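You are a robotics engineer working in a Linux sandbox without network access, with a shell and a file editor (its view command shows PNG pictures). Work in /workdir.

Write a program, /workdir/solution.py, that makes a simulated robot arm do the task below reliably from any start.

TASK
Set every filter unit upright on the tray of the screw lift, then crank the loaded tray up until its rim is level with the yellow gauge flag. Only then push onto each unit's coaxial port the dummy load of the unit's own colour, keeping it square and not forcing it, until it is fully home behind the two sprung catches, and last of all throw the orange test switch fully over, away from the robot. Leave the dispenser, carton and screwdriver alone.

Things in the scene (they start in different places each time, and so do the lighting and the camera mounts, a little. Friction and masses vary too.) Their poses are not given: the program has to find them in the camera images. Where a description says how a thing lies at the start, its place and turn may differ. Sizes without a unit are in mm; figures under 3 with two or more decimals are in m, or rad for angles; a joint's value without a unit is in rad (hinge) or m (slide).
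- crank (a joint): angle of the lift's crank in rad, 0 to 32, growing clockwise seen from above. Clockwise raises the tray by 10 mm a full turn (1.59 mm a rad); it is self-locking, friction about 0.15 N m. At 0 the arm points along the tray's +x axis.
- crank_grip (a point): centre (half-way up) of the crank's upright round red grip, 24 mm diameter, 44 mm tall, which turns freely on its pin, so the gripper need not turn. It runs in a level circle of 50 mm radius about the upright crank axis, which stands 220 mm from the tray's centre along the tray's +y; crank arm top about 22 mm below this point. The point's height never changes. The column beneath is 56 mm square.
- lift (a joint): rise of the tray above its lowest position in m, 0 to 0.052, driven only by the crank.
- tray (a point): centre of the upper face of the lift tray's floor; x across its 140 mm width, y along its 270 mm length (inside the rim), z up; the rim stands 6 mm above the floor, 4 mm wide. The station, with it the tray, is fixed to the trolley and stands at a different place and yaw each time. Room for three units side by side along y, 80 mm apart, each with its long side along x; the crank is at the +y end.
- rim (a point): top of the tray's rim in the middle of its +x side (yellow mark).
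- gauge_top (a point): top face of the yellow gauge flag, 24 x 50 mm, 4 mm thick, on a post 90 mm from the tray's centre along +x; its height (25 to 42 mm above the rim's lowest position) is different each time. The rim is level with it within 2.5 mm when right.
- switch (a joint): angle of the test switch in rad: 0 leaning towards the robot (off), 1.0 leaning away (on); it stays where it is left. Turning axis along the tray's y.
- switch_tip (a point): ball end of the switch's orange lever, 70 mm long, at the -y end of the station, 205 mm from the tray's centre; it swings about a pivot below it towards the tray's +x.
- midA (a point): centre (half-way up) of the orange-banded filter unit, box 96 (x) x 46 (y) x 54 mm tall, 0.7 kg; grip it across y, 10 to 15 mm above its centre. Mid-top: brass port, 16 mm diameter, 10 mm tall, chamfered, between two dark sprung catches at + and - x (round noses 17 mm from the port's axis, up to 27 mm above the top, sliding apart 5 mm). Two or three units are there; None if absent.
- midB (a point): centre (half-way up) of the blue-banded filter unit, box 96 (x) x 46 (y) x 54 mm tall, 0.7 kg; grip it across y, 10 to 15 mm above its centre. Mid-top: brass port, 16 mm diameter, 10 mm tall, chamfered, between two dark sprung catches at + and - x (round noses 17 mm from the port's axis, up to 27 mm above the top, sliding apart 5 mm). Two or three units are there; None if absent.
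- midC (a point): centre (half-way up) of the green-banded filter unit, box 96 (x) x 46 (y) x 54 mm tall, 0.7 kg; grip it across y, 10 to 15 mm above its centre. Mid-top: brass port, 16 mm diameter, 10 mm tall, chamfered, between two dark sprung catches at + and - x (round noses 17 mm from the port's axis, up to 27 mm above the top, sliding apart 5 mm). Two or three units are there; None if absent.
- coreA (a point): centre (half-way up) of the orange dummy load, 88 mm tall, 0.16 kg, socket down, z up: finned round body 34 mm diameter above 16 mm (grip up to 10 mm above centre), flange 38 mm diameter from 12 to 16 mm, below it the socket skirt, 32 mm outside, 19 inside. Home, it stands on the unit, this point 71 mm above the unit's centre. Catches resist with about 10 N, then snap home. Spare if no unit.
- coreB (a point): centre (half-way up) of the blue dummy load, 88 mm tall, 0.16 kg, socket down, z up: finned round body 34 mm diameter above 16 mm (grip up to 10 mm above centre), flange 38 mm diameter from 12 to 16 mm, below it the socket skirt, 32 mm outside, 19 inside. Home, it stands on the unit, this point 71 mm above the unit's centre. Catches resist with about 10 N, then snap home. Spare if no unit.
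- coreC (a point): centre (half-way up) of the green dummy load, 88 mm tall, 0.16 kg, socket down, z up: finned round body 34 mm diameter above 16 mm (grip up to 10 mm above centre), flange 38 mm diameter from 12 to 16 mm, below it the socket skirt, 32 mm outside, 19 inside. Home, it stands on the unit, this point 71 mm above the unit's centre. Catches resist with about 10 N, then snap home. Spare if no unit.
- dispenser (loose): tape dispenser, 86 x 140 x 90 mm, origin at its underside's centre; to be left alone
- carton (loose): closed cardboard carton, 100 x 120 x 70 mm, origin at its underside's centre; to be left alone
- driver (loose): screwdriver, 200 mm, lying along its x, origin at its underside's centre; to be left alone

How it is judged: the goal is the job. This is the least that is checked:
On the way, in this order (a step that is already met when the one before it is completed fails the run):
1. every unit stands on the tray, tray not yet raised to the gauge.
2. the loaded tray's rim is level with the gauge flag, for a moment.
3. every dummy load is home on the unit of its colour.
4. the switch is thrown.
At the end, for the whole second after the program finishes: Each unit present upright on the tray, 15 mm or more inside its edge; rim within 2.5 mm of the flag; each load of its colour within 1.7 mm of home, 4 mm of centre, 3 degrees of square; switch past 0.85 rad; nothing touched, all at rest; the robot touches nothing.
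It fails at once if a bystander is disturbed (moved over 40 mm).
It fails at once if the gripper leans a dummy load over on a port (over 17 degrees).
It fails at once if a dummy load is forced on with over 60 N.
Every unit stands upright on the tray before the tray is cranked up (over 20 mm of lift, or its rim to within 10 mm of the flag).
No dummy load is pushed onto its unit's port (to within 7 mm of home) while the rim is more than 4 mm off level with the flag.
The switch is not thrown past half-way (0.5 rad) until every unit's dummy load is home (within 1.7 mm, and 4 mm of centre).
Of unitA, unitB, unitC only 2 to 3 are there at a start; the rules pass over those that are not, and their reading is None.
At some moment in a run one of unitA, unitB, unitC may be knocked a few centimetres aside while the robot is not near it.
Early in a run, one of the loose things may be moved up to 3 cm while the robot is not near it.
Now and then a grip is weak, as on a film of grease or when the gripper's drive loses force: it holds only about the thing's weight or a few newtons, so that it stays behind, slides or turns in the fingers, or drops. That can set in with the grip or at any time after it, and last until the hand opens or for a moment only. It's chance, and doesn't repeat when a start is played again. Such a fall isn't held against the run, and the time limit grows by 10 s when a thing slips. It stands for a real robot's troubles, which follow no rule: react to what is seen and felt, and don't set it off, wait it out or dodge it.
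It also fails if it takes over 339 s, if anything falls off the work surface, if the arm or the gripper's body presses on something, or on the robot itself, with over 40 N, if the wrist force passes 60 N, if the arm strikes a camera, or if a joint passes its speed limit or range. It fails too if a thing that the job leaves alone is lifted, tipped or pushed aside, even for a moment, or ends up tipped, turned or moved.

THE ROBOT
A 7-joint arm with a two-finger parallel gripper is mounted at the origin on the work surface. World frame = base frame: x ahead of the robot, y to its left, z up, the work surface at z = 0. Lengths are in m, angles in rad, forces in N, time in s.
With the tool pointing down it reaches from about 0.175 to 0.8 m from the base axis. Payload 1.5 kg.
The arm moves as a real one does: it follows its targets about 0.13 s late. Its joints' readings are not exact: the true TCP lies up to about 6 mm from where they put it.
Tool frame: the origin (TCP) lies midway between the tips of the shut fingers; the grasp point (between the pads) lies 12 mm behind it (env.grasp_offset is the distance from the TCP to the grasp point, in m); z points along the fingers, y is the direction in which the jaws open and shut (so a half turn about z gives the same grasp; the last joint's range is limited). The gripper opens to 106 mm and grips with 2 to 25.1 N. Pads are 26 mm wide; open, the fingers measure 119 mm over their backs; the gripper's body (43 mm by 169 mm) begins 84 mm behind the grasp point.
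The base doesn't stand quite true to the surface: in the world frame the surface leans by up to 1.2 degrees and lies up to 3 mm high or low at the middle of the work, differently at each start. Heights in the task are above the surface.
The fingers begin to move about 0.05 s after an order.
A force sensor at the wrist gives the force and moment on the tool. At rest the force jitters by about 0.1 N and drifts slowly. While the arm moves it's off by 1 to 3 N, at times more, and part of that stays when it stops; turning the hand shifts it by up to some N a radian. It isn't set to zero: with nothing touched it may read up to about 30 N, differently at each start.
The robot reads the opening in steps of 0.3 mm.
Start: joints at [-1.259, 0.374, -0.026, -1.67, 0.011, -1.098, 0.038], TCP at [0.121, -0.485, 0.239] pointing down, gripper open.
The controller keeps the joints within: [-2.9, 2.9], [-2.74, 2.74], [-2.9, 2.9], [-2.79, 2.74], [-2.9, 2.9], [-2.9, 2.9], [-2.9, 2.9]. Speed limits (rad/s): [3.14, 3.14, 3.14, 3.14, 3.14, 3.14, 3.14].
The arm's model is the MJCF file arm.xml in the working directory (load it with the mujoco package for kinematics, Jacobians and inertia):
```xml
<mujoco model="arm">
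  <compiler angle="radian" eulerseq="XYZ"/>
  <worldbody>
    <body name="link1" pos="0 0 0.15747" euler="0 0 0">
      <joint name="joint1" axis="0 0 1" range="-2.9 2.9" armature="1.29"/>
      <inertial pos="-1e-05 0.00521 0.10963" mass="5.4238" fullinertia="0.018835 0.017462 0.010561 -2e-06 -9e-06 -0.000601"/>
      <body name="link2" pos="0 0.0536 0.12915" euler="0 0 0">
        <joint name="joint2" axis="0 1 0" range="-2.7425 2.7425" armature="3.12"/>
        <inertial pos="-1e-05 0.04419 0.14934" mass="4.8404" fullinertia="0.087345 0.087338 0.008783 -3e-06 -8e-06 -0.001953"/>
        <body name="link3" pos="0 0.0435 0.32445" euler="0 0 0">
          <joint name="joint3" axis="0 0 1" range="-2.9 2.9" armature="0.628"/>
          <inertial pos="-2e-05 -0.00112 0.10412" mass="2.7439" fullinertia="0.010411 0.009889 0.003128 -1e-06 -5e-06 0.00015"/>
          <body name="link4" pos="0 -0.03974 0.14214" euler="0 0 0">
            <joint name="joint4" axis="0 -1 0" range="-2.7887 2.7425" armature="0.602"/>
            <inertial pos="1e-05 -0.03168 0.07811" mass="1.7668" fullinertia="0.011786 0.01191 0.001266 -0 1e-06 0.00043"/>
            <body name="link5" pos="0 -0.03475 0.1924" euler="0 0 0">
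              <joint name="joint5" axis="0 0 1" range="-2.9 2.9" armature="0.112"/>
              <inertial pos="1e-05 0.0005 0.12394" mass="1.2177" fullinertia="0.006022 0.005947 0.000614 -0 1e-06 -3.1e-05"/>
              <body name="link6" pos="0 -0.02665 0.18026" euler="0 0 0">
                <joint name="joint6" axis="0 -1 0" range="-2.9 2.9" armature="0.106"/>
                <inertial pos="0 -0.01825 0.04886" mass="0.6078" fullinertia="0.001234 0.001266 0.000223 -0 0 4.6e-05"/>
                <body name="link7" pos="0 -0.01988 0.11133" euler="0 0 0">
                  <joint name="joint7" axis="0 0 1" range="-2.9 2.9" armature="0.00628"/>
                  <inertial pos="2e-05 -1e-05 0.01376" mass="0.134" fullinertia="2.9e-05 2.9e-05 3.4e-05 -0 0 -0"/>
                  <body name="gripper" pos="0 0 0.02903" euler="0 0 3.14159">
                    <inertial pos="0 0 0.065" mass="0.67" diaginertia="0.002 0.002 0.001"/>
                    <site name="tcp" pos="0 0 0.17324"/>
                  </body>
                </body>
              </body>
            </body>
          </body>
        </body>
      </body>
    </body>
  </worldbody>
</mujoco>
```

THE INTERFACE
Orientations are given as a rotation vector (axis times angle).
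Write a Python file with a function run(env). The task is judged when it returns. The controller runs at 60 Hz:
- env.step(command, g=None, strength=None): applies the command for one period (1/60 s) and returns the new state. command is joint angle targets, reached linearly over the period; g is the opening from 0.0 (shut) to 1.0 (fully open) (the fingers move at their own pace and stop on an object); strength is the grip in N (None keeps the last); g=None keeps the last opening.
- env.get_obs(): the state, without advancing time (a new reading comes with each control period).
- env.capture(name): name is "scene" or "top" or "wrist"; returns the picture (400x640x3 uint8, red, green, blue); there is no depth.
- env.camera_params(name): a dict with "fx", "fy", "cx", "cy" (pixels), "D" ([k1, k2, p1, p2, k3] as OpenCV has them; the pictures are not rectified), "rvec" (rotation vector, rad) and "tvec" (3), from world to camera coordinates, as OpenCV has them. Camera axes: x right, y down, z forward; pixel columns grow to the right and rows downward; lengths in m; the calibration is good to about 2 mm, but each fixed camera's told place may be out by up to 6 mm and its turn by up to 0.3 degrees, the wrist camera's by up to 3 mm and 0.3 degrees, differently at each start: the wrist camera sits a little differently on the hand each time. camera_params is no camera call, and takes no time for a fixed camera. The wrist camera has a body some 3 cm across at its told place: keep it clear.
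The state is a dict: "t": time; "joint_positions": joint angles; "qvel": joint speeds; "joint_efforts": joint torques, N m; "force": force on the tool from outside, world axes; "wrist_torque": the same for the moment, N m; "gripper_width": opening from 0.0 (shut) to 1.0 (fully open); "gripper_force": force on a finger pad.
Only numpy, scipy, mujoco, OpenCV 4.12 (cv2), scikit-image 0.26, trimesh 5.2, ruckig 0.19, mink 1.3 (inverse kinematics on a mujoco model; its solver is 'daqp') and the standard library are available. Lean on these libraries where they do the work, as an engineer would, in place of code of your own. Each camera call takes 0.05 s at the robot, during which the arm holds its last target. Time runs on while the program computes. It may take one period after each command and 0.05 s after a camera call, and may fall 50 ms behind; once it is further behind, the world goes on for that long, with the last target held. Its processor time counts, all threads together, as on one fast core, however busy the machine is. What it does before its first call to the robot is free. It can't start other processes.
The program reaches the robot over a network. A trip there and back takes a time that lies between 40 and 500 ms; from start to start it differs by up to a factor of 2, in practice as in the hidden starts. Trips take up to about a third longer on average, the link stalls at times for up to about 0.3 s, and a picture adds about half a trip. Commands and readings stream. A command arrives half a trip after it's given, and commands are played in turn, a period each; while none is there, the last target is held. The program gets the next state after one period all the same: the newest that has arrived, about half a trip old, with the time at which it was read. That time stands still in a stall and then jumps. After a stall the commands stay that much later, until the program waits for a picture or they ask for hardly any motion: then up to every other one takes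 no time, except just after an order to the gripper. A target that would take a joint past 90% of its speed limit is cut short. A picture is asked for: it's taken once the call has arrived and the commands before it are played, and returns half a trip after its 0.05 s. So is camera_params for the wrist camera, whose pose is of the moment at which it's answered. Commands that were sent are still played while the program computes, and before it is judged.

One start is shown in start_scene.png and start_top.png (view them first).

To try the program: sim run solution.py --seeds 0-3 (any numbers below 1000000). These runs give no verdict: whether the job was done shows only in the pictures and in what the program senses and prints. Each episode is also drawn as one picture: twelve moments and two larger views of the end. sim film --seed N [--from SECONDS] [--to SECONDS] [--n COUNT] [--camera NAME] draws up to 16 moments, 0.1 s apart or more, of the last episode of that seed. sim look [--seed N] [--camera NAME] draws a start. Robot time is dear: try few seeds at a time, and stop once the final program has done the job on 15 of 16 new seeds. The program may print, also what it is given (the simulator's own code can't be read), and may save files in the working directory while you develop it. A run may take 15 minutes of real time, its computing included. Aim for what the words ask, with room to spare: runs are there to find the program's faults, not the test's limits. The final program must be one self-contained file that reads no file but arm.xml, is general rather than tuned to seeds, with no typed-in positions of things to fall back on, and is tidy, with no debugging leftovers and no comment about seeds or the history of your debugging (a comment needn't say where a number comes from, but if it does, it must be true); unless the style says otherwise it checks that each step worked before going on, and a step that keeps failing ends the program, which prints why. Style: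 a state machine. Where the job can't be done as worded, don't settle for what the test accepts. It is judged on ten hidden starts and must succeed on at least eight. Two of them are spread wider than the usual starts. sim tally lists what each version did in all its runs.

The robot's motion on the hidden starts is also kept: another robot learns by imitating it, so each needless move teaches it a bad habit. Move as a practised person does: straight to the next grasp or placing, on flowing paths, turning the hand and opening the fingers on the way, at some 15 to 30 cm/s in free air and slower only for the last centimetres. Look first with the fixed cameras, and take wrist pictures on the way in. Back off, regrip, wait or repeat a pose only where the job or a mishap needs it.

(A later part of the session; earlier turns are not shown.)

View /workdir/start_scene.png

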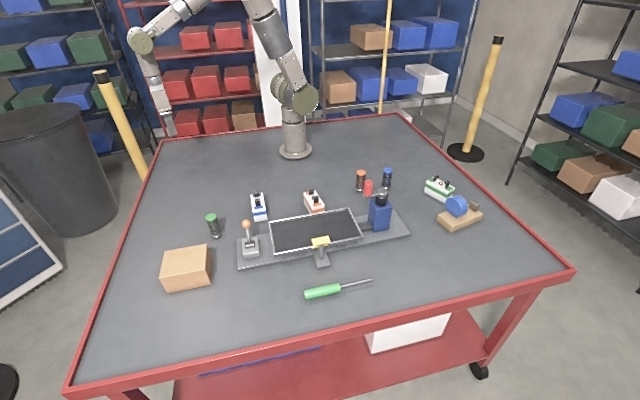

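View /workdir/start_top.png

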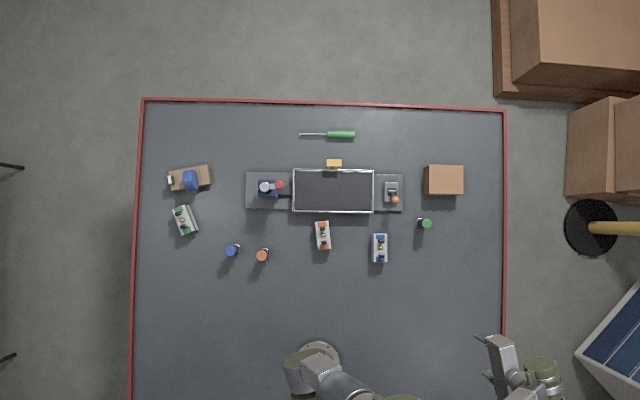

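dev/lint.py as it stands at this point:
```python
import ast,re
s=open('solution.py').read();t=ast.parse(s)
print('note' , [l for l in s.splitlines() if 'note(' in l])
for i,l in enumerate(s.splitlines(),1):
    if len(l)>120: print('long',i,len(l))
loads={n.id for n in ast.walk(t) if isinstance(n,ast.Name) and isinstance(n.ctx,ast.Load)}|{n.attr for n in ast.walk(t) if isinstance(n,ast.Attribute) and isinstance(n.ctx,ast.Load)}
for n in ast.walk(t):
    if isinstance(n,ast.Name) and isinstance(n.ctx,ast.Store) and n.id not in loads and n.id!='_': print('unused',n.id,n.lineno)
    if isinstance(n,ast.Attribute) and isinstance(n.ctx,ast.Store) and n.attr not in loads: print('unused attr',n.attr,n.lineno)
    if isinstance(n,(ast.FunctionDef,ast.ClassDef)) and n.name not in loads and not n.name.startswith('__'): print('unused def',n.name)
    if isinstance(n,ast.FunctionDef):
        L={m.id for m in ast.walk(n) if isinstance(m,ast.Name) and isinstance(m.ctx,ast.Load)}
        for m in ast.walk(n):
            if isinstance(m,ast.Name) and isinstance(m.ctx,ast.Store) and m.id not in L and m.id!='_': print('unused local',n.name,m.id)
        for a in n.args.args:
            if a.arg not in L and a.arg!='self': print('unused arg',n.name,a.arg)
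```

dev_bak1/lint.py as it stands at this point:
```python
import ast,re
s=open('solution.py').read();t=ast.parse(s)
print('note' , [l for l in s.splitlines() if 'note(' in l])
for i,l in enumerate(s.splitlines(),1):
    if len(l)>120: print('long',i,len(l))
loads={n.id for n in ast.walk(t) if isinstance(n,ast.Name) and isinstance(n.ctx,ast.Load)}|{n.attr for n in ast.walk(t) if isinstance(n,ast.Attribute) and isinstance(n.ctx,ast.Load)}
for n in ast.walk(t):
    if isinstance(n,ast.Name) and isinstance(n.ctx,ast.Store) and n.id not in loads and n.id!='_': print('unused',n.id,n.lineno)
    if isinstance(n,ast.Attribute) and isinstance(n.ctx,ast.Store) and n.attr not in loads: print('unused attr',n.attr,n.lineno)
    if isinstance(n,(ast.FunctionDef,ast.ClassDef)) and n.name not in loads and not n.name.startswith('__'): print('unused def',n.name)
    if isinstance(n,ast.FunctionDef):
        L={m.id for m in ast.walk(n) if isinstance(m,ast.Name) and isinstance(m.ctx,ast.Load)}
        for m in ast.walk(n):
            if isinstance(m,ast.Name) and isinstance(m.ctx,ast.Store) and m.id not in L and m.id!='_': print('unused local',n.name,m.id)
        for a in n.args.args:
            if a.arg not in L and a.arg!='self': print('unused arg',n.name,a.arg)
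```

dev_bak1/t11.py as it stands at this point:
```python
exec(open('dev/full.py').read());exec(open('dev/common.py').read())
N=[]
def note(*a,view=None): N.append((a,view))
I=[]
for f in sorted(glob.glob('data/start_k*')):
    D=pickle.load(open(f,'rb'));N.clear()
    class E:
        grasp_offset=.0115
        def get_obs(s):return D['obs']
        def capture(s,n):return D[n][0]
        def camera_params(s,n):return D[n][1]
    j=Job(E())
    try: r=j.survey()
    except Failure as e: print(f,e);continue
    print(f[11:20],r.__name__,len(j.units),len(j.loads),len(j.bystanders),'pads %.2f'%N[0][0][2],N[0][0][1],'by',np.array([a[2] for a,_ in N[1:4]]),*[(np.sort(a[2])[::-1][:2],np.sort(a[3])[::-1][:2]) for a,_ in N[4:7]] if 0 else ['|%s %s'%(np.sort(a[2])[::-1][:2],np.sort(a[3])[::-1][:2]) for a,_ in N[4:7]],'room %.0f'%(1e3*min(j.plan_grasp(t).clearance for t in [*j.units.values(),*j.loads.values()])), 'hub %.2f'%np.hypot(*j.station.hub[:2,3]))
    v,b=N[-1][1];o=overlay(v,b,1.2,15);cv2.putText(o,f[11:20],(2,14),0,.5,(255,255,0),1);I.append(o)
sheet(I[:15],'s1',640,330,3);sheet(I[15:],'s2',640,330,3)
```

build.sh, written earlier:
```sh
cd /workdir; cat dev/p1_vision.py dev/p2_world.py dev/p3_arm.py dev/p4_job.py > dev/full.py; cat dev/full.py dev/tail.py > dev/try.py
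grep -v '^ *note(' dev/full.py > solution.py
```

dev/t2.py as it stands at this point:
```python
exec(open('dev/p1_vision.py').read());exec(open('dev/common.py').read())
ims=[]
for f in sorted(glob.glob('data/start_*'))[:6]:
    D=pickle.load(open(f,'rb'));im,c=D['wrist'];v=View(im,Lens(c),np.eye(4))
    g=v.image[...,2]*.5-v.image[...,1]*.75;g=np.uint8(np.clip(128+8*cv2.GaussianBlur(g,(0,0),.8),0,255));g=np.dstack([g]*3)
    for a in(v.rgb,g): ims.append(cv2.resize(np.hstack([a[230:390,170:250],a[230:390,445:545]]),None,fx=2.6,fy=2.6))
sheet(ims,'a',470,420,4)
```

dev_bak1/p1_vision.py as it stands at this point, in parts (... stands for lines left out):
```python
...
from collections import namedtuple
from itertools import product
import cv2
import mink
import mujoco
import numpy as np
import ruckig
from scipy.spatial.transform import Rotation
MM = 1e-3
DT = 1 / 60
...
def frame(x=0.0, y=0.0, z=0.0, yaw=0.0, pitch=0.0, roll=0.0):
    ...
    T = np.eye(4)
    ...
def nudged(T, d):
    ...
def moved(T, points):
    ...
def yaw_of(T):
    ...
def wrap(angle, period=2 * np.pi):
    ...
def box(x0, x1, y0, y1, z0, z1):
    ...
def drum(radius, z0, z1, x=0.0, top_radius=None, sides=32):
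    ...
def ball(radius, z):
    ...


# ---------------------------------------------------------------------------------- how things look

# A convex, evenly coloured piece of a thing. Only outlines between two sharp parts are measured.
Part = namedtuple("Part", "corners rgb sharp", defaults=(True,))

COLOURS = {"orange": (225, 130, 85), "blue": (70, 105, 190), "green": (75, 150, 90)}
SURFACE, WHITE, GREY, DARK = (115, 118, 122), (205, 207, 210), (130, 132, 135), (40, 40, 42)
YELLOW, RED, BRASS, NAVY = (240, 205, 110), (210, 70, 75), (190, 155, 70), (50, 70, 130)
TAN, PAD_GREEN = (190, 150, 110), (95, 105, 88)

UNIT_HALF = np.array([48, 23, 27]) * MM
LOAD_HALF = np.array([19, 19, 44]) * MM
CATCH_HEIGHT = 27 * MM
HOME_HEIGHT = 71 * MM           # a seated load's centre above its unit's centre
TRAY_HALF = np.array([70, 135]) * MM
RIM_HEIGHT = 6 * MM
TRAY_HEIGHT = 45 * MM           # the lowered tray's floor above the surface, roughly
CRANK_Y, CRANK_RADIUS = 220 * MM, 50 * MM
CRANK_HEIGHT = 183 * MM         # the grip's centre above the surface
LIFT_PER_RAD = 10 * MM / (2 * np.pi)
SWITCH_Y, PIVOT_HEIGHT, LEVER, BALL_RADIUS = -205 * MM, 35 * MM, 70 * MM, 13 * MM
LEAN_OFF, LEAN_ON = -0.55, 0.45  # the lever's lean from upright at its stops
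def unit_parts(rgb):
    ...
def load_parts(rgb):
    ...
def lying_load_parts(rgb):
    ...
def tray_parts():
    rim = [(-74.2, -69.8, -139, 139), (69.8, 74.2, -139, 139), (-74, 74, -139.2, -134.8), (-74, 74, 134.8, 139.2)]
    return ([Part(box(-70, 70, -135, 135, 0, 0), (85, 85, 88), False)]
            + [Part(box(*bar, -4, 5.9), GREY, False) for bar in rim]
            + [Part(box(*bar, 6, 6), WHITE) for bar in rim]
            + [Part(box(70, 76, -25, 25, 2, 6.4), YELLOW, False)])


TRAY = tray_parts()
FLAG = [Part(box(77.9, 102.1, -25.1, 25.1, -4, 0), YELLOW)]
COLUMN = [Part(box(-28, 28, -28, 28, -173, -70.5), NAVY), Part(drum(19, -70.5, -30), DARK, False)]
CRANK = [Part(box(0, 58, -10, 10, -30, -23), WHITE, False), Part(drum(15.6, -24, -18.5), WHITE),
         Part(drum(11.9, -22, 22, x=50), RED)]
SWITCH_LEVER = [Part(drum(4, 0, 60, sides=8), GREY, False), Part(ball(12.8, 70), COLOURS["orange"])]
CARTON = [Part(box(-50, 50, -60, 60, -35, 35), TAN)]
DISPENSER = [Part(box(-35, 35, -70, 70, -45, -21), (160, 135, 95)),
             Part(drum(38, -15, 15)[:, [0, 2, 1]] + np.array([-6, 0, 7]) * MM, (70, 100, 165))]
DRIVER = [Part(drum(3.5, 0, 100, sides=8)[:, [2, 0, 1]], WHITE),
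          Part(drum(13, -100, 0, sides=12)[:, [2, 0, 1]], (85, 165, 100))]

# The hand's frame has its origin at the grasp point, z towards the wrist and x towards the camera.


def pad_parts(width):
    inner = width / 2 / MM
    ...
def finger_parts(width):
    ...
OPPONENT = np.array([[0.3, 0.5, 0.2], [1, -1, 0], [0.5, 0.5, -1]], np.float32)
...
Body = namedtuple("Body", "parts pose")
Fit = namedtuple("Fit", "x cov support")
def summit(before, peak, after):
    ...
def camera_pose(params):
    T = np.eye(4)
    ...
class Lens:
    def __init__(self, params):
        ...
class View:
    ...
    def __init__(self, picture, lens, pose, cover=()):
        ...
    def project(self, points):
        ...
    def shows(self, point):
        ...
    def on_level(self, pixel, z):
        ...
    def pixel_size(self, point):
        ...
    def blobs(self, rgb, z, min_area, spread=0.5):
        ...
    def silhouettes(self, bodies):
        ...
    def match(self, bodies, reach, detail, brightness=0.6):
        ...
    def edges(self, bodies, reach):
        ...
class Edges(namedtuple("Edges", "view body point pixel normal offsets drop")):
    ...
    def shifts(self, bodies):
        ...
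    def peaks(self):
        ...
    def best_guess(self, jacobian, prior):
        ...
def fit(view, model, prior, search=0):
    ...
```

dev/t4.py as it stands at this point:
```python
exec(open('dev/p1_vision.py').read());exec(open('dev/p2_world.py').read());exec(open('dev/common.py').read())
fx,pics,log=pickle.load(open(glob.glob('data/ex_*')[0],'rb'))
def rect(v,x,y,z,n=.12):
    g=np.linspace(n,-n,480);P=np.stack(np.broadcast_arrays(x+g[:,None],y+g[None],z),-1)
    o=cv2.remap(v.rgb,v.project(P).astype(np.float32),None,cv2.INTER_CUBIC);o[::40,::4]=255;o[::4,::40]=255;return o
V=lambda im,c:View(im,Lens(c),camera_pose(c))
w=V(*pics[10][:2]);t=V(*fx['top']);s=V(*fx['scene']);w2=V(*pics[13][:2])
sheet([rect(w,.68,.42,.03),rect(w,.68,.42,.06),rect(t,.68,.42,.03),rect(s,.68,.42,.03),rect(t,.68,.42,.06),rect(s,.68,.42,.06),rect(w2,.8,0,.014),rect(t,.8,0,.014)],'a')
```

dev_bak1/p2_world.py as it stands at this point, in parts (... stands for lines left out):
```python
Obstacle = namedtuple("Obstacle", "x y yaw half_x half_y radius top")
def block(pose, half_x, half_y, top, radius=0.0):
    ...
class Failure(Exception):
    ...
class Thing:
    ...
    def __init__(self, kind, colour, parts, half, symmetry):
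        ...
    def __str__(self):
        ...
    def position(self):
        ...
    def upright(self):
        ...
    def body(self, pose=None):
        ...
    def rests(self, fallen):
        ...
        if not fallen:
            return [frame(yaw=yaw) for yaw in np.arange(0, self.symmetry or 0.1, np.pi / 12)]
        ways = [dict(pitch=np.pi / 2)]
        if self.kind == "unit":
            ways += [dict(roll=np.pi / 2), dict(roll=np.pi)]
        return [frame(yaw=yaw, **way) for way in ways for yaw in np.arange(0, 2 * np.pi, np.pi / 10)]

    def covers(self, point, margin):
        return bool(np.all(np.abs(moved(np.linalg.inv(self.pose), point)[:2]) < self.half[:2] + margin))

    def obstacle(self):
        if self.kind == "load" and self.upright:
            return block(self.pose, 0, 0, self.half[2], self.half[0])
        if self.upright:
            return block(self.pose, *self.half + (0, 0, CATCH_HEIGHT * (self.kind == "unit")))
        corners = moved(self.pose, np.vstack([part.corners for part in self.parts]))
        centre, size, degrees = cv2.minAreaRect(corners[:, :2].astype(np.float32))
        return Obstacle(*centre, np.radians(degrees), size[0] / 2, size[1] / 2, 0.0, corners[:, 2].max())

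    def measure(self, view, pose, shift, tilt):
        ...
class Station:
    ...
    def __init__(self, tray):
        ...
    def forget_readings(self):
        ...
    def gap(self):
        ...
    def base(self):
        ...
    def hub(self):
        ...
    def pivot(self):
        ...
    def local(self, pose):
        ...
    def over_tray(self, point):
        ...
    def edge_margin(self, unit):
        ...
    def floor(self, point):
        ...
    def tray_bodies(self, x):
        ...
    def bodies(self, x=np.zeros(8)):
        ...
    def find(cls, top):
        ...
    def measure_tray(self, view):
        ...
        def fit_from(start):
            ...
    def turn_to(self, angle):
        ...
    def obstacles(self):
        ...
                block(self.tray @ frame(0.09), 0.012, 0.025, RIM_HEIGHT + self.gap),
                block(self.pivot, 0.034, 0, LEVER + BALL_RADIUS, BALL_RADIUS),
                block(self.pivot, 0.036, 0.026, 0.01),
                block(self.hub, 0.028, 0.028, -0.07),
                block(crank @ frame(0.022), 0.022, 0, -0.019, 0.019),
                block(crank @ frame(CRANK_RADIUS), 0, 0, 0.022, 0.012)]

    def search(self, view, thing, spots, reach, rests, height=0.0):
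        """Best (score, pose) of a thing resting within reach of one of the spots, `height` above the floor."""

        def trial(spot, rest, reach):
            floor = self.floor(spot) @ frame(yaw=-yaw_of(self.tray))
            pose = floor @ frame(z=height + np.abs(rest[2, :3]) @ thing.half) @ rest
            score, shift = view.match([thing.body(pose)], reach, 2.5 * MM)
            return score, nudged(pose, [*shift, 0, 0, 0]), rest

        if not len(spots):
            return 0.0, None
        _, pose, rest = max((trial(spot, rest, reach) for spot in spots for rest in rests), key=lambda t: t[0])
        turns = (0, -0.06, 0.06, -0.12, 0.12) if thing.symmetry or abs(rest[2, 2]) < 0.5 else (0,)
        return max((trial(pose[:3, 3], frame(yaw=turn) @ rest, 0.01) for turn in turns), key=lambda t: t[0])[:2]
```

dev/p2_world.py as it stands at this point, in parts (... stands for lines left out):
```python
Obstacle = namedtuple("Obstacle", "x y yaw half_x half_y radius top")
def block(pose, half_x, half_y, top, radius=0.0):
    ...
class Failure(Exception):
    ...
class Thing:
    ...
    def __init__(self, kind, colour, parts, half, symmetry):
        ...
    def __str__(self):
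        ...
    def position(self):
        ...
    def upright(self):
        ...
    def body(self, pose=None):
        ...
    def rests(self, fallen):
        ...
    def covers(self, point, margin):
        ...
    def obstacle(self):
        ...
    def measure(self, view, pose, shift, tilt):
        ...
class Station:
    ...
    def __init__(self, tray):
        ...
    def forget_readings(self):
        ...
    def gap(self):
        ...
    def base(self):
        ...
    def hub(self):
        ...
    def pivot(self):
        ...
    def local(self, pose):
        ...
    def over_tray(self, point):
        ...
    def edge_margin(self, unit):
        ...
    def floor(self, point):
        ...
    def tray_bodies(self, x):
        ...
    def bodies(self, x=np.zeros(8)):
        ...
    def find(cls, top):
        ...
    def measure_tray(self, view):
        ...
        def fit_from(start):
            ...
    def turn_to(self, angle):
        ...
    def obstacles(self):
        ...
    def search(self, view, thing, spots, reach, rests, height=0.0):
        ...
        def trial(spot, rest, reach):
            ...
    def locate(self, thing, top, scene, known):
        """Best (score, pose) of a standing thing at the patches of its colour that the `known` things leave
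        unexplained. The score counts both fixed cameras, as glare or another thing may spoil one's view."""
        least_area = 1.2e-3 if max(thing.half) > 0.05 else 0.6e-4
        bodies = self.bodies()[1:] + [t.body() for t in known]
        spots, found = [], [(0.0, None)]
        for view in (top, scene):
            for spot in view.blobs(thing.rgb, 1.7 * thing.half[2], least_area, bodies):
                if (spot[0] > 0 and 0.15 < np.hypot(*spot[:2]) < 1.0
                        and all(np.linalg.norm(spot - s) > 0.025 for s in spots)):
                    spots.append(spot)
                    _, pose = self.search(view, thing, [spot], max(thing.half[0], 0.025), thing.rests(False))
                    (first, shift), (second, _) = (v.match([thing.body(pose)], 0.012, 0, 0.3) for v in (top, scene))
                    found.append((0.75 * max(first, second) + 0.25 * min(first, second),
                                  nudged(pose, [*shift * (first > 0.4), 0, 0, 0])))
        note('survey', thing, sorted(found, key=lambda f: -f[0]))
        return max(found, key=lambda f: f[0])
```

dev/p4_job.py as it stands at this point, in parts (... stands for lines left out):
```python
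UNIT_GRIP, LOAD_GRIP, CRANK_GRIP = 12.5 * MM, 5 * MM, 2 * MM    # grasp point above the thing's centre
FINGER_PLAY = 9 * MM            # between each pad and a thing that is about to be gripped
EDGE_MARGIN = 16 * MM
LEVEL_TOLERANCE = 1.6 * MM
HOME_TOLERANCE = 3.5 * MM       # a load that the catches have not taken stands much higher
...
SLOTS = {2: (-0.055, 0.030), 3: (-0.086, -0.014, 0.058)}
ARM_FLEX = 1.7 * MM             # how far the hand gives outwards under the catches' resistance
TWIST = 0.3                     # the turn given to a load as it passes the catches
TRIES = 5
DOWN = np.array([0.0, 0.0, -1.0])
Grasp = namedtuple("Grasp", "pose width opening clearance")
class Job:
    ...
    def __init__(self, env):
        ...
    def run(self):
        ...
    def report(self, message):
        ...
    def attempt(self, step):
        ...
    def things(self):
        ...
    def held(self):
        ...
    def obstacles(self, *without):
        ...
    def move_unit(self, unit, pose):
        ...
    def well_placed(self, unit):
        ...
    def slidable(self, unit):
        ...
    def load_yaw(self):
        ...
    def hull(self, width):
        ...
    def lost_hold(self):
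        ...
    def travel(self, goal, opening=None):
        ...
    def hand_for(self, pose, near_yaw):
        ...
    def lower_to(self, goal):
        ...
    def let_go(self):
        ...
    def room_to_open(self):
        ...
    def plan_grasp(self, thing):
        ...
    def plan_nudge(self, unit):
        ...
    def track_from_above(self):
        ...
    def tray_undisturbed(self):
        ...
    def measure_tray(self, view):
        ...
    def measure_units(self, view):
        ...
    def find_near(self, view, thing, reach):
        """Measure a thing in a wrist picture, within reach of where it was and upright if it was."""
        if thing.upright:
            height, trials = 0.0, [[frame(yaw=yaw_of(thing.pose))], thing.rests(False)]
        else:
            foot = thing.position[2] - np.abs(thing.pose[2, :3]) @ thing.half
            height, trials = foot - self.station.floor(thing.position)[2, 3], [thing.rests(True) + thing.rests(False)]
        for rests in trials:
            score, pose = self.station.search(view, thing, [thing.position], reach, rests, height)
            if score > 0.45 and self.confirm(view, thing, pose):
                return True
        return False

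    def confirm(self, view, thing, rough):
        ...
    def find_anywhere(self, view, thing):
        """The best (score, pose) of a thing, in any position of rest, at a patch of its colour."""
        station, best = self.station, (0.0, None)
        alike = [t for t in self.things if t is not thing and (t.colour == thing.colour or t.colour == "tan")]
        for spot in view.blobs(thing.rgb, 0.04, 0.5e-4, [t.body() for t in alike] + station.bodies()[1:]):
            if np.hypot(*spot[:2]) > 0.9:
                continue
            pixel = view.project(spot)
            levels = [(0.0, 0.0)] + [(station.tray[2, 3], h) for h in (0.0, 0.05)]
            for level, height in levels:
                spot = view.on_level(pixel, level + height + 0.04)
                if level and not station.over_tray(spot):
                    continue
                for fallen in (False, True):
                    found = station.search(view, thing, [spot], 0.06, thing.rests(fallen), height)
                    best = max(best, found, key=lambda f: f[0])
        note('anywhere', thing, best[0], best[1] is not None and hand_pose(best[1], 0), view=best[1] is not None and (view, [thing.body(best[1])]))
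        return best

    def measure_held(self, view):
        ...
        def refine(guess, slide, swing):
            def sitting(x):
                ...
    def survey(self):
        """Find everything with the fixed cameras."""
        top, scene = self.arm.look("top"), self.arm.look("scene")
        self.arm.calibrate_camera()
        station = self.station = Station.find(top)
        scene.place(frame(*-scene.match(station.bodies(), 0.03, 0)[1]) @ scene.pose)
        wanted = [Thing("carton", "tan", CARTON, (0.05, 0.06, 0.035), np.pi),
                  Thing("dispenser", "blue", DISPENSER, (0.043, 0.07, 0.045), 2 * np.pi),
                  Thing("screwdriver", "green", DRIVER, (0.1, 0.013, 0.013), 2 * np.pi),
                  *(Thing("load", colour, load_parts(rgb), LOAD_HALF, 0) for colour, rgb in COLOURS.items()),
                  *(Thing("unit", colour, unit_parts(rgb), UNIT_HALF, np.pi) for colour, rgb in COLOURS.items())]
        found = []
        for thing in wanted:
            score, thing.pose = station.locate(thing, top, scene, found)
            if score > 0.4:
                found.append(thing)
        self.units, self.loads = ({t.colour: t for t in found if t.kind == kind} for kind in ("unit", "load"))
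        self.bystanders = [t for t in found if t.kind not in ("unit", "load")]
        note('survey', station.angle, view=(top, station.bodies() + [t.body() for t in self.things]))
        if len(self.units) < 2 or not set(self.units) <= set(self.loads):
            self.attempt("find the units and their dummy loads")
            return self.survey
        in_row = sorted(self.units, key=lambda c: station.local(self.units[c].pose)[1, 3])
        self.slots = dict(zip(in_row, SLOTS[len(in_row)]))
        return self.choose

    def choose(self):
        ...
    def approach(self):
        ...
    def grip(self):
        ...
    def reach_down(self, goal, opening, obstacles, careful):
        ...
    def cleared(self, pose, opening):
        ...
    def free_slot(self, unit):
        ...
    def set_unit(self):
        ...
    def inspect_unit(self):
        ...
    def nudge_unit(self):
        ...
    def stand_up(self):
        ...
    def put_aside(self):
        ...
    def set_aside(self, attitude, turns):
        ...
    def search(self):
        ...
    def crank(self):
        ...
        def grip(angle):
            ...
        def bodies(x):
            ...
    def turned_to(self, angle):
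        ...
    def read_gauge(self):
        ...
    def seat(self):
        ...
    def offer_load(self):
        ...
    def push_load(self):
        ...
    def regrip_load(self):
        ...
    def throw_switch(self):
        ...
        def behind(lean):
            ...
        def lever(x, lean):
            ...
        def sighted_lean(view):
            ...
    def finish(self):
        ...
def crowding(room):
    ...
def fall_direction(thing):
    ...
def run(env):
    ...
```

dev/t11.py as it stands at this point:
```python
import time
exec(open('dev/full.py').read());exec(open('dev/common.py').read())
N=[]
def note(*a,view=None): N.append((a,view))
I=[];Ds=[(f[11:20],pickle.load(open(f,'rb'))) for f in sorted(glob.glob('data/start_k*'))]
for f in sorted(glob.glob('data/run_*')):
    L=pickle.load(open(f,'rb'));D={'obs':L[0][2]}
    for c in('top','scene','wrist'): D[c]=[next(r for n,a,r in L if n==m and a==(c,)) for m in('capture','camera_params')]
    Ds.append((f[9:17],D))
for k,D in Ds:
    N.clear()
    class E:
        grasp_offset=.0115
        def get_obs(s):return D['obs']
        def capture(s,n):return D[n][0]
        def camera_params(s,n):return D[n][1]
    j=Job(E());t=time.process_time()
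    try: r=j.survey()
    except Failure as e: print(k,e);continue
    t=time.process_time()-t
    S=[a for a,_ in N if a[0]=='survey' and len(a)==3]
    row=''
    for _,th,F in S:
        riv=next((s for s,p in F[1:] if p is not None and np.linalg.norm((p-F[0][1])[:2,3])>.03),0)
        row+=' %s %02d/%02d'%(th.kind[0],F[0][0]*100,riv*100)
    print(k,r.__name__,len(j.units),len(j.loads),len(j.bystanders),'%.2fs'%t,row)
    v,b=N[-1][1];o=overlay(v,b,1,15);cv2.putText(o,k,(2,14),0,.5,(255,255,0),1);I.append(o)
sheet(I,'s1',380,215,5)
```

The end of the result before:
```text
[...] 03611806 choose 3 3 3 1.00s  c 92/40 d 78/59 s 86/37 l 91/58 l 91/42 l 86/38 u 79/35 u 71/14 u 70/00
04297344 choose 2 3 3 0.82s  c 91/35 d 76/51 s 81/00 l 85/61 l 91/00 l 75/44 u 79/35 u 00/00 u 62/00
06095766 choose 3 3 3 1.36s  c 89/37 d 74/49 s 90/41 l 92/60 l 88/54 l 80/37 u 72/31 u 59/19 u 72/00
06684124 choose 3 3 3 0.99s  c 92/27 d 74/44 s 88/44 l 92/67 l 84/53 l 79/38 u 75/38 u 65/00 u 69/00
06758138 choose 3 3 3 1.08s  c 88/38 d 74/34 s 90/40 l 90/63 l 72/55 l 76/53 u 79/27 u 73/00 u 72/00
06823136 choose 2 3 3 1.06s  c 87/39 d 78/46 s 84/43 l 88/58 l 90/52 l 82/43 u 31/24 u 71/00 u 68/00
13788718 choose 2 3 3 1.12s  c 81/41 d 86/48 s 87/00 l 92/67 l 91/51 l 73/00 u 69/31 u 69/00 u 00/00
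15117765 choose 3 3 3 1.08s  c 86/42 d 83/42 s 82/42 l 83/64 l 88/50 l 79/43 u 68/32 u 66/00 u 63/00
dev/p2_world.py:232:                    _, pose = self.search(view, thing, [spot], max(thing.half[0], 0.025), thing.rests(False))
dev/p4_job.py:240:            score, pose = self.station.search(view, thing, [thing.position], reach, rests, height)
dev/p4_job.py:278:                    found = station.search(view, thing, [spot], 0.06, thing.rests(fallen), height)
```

```bash
cd /workdir && cat > dev/e17.py <<'EOF'
exec(open('dev/ed.py').read())
sub('p1_vision.py',('''COLOURS = {"orange": (225, 130, 85), "blue": (70, 105, 190), "green": (75, 150, 90)}''',
'''# Orange is looked for last, as every unit's brass port passes for it.
COLOURS = {"blue": (70, 105, 190), "green": (75, 150, 90), "orange": (225, 130, 85)}'''))
sub('p2_world.py',("def search(self, view, thing, spots, reach","def search(self, view, thing, spot, reach"),
("within reach of one of the spots,","within reach of a spot,"),
("        if not len(spots):\n            return 0.0, None\n",""),
("for spot in spots for rest in rests)","for rest in rests)"),("thing, [spot], max","thing, spot, max"))
sub('p4_job.py',("[thing.position], reach","thing.position, reach"),("thing, [spot], 0.06","thing, spot, 0.06"),("if score > 0.4:\n                found","if score > 0.38:\n                found"))
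EOF
python dev/e17.py; sh dev/build.sh; python dev/lint.py; python dev/t11.py | cut -c1-28,52-
```

View /workdir/pics/s1.png

```text
note []
unused def covers
unused attr target_position 644
unused attr max_velocity 645
unused attr max_acceleration 645
unused attr max_jerk 645
k00196854 choose 3 3 3 0.97s32 l 90/51 l 73/47 l 86/66 u 71/00 u 69/00 u 79/30
k00648028 choose 3 3 3 1.40s34 l 86/52 l 81/37 l 90/63 u 75/23 u 65/00 u 68/27
k00844146 choose 2 3 3 0.99s38 l 89/47 l 87/00 l 93/63 u 51/29 u 00/00 u 79/30
k00893188 choose 3 3 3 1.27s39 l 89/57 l 84/45 l 86/62 u 74/00 u 65/00 u 78/29
k01058301 choose 2 3 3 1.38s44 l 91/50 l 86/00 l 91/55 u 78/00 u 00/00 u 75/45
k01356795 choose 3 3 3 1.32s45 l 91/57 l 80/36 l 92/60 u 79/00 u 60/00 u 79/36
k01716909 choose 3 3 3 1.42s43 l 93/56 l 84/43 l 92/64 u 79/00 u 60/00 u 76/31
k01840796 choose 2 3 3 0.94s42 l 89/23 l 85/39 l 92/57 u 09/00 u 68/00 u 73/06
k02762406 choose 2 3 3 1.07s43 l 91/54 l 87/37 l 89/08 u 74/00 u 71/00 u 32/00
k03121793 choose 2 3 3 1.30s44 l 88/00 l 80/40 l 90/63 u 00/00 u 56/00 u 75/32
k03219401 choose 3 3 3 0.97s36 l 91/52 l 88/32 l 78/59 u 67/18 u 68/00 u 66/31
k03738279 choose 2 3 3 1.19s38 l 86/53 l 76/34 l 89/41 u 76/00 u 69/00 u 28/07
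k04059830 choose 2 3 3 1.30s46 l 91/00 l 87/40 l 91/67 u 00/00 u 70/00 u 70/38
k04618026 choose 2 3 3 0.88s00 l 65/23 l 81/46 l 92/60 u 00/00 u 69/00 u 76/28
k05918071 choose 3 3 3 1.12s00 l 91/49 l 82/44 l 91/59 u 71/00 u 67/00 u 74/26
k06194321 choose 2 3 3 1.12s42 l 91/00 l 89/42 l 91/68 u 00/00 u 63/00 u 81/37
k07256187 choose 2 3 3 1.31s44 l 88/51 l 88/00 l 89/55 u 73/00 u 00/00 u 70/34
k07406182 choose 2 3 3 1.15s43 l 88/35 l 87/47 l 91/64 u 04/00 u 73/00 u 80/19
k07509902 choose 3 3 3 1.17s28 l 91/53 l 87/48 l 91/60 u 65/00 u 72/00 u 77/32
k07718581 choose 2 3 3 1.15s42 l 92/21 l 87/42 l 91/64 u 00/00 u 58/26 u 82/36
k08253543 choose 2 3 3 1.12s44 l 88/52 l 86/00 l 87/58 u 69/00 u 00/00 u 74/32
k08719899 choose 3 3 3 1.13s00 l 91/50 l 86/41 l 93/66 u 61/00 u 61/00 u 71/41
k08807670 choose 2 3 3 1.09s39 l 84/53 l 84/00 l 81/61 u 71/00 u 00/00 u 75/37
k09328490 choose 2 3 3 0.93s43 l 91/50 l 89/36 l 88/64 u 71/17 u 72/00 u 25/00
k10838709 choose 3 3 3 1.14s45 l 91/58 l 87/38 l 87/52 u 73/00 u 61/00 u 67/30
k12030244 choose 3 3 3 1.01s00 l 92/47 l 68/40 l 84/61 u 74/00 u 71/00 u 73/25
k13517165 choose 3 3 3 0.99s00 l 91/57 l 79/37 l 87/63 u 75/00 u 50/00 u 72/31
k14415131 choose 2 3 3 1.36s44 l 90/51 l 85/00 l 87/60 u 58/00 u 00/00 u 80/28
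k15433843 choose 2 3 3 1.10s33 l 91/52 l 75/00 l 85/61 u 56/10 u 00/00 u 78/33
k17078535 choose 3 3 3 1.27s39 l 84/54 l 85/44 l 90/54 u 78/00 u 67/00 u 70/34
00237089 choose 3 3 3 1.15s 0 l 82/56 l 76/42 l 92/63 u 78/30 u 67/00 u 82/41
00498635 choose 3 3 3 1.01s 7 l 91/50 l 82/40 l 90/56 u 77/00 u 46/00 u 80/32
01966361 choose 2 3 3 1.23s 0 l 91/56 l 85/00 l 83/59 u 75/00 u 00/00 u 73/28
03020539 choose 3 3 3 1.30s 0 l 77/45 l 88/53 l 92/62 u 75/00 u 71/00 u 65/39
03115144 choose 3 3 3 1.16s 6 l 81/48 l 85/39 l 91/60 u 70/00 u 61/00 u 80/37
03611806 choose 3 3 3 1.07s 7 l 91/42 l 86/38 l 91/58 u 71/14 u 70/00 u 79/35
04297344 choose 2 3 3 0.84s 0 l 91/00 l 75/44 l 85/61 u 00/00 u 62/00 u 79/35
06095766 choose 3 3 3 1.39s 1 l 88/54 l 80/37 l 92/60 u 59/19 u 72/00 u 72/31
06684124 choose 3 3 3 1.03s 4 l 84/53 l 79/38 l 92/67 u 65/00 u 69/00 u 75/38
06758138 choose 3 3 3 1.11s 0 l 72/55 l 76/53 l 90/63 u 73/00 u 72/00 u 79/27
06823136 choose 2 3 3 1.12s 3 l 90/52 l 82/43 l 88/58 u 71/00 u 68/00 u 31/24
13788718 choose 2 3 3 1.19s 0 l 91/51 l 73/00 l 92/67 u 69/00 u 00/00 u 69/31
15117765 choose 3 3 3 1.13s 2 l 88/50 l 79/43 l 83/64 u 66/00 u 63/00 u 68/32
```

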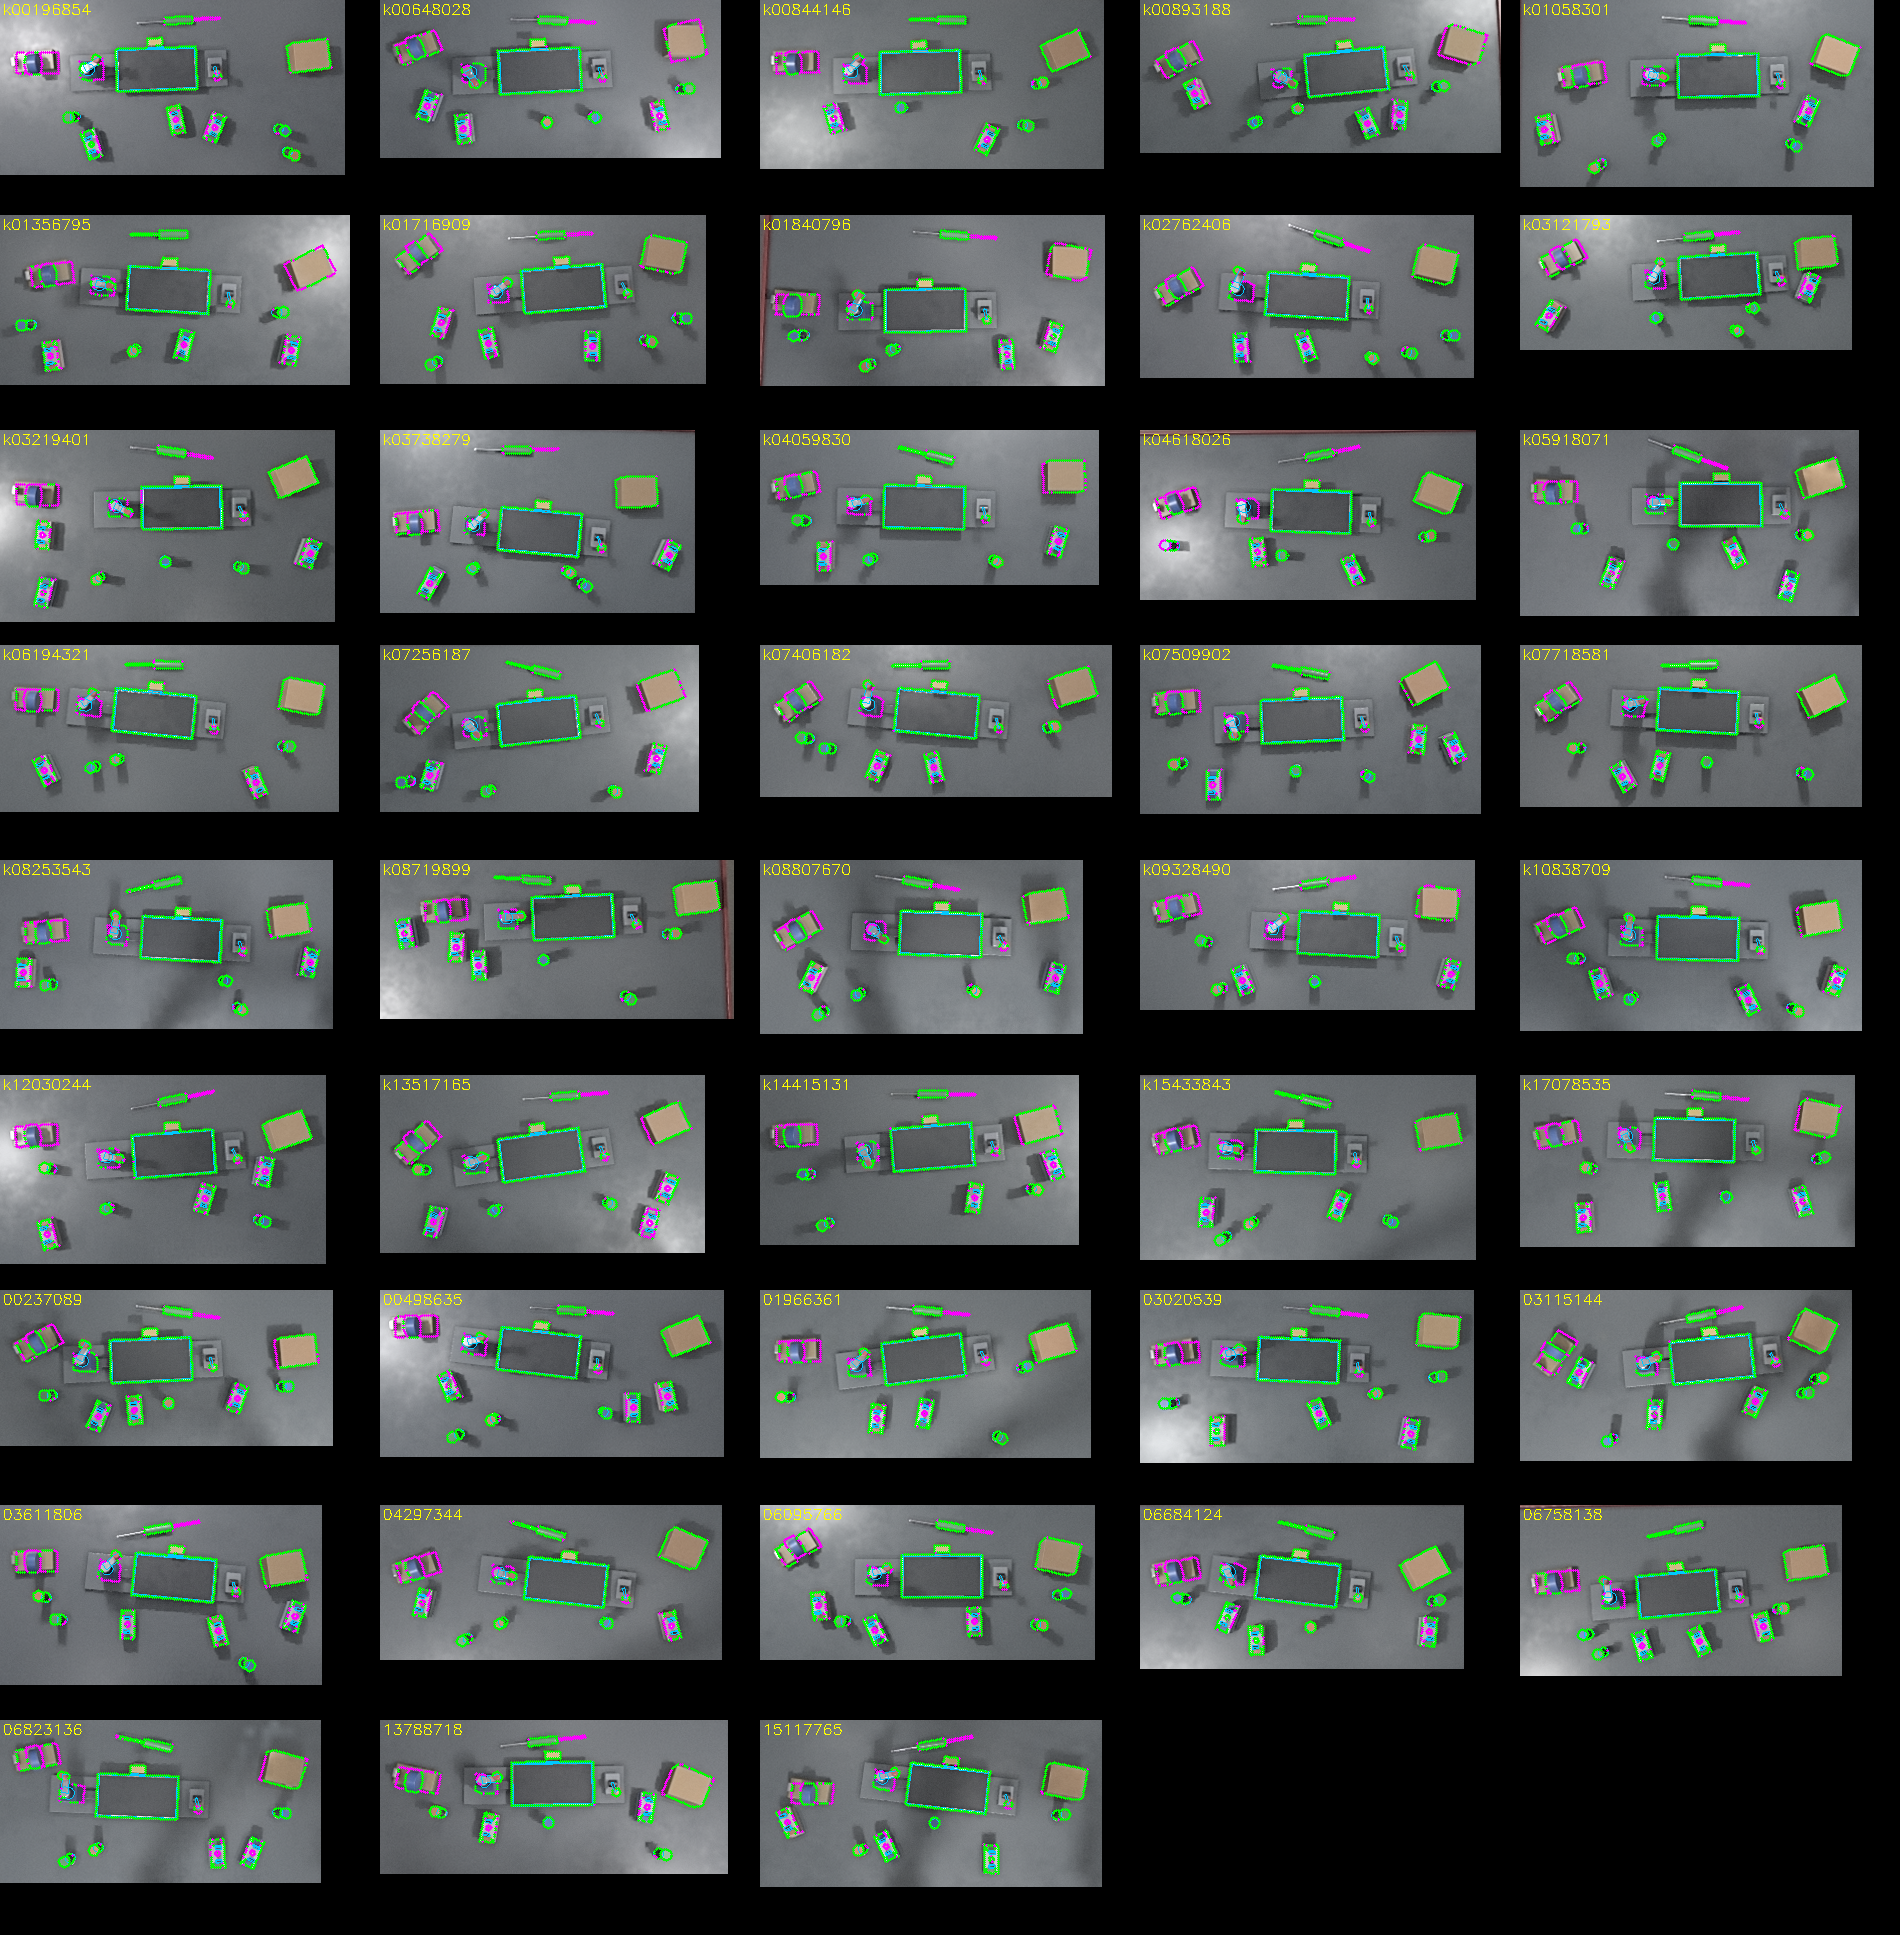

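```bash
cd /workdir && cat > dev/e18.py <<'EOF'
exec(open('dev/ed.py').read())
sub('p1_vision.py',('''# Orange is looked for last, as every unit's brass port passes for it.
COLOURS = {"blue": (70, 105, 190), "green": (75, 150, 90), "orange": (225, 130, 85)}''','''COLOURS = {"orange": (225, 130, 85), "blue": (70, 105, 190), "green": (75, 150, 90)}'''),
('''DRIVER = [Part(drum(3.5, 0, 100, sides=8)[:, [2, 0, 1]], WHITE),
          Part(drum(13, -100, 0, sides=12)[:, [2, 0, 1]], (85, 165, 100))]''',
'''# Only the screwdriver's handle shows well; room is left for its shaft at both ends.
DRIVER = [Part(drum(13, -50, 50, sides=12)[:, [2, 0, 1]], (85, 165, 100))]'''))
sub('p2_world.py',("max(thing.half[0], 0.025), thing","0.05, thing"))
rep('p2_world.py','    def covers(self','    def obstacle(self','')
sub('p4_job.py',("DRIVER, (0.1, 0.013, 0.013), 2 * np.pi)","DRIVER, (0.15, 0.013, 0.013), np.pi)"))
EOF
python dev/e18.py; sh dev/build.sh; cat > dev/t13.py <<'EOF'
src=open('dev/t11.py').read();exec(src[:src.index('for k,D in Ds:')])
for k,D in Ds:
    N.clear()
    class E:
        grasp_offset=.0115
        def get_obs(s):return D['obs']
        def capture(s,n):return D[n][0]
        def camera_params(s,n):return D[n][1]
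    j=Job(E());j.survey()
    for _,th,F in [a for a,_ in N if a[0]=='survey' and len(a)==3][6:]:
        for s,p in F:
            if s>.28 and (th.colour not in j.units or np.linalg.norm((p-th.pose)[:2,3])>.03):
                o=min(j.things,key=lambda t:np.linalg.norm(t.position-p[:3,3]));print(k,th,'%.2f'%s,p[:2,3],o,'%.3f'%np.linalg.norm(o.position-p[:3,3]));break
EOF
python dev/t13.py
```

```text
k00196854 the orange unit 0.31 [0.67 0.06] the green screwdriver 0.158
k00844146 the orange unit 0.31 [0.67 0.04] the green screwdriver 0.180
k00844146 the blue unit 0.29 [-0.06  0.7 ] the blue unit 0.641
k00893188 the orange unit 0.29 [ 0.46 -0.7 ] the green load 0.282
k01058301 the orange unit 0.45 [0.64 0.14] the green screwdriver 0.214
k01356795 the orange unit 0.36 [0.66 0.02] the green screwdriver 0.161
k01716909 the orange unit 0.32 [ 0.7  -0.47] the tan carton 0.041
k02762406 the orange unit 0.33 [0.65 0.04] the green screwdriver 0.188
k03121793 the orange unit 0.33 [ 0.65 -0.06] the green screwdriver 0.142
k03219401 the orange unit 0.31 [0.6  0.08] the blue load 0.196
k03738279 the orange unit 0.29 [0.54 0.67] the blue dispenser 0.326
k04059830 the orange unit 0.39 [0.65 0.03] the green screwdriver 0.155
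k04618026 the orange unit 0.28 [0.14 0.69] the blue load 0.425
k06194321 the orange unit 0.37 [0.67 0.05] the green screwdriver 0.148
k07256187 the orange unit 0.35 [0.6  0.28] the blue dispenser 0.176
k07509902 the orange unit 0.33 [0.66 0.05] the green screwdriver 0.141
k07718581 the orange unit 0.37 [0.68 0.  ] the green screwdriver 0.136
k08253543 the orange unit 0.33 [0.68 0.13] the green screwdriver 0.194
k08719899 the orange unit 0.41 [0.66 0.06] the green screwdriver 0.106
k08807670 the orange unit 0.37 [0.6 0.1] the green screwdriver 0.198
k10838709 the orange unit 0.30 [ 0.92 -0.14] the green screwdriver 0.149
k13517165 the orange unit 0.32 [0.69 0.06] the green screwdriver 0.141
k14415131 the orange unit 0.29 [ 0.91 -0.15] the green screwdriver 0.175
k15433843 the orange unit 0.33 [0.67 0.08] the green screwdriver 0.166
k17078535 the orange unit 0.34 [0.68 0.  ] the green screwdriver 0.142
00237089 the orange unit 0.41 [ 0.65 -0.15] the green unit 0.167
00237089 the blue unit 0.31 [-0.06  0.7 ] the green load 0.623
00498635 the orange unit 0.33 [0.67 0.08] the green screwdriver 0.171
01966361 the orange unit 0.28 [0.67 0.01] the green screwdriver 0.142
03020539 the orange unit 0.39 [ 0.61 -0.16] the orange load 0.133
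03115144 the orange unit 0.37 [0.66 0.11] the green screwdriver 0.174
03611806 the orange unit 0.35 [ 0.66 -0.04] the green screwdriver 0.141
04297344 the orange unit 0.36 [0.61 0.1 ] the green screwdriver 0.178
06095766 the orange unit 0.31 [0.38 0.68] the orange unit 0.323
06684124 the orange unit 0.38 [0.69 0.04] the green screwdriver 0.164
06823136 the orange unit 0.32 [0.61 0.07] the green screwdriver 0.160
13788718 the orange unit 0.35 [0.67 0.12] the green screwdriver 0.168
15117765 the orange unit 0.33 [ 0.69 -0.07] the green screwdriver 0.136
```

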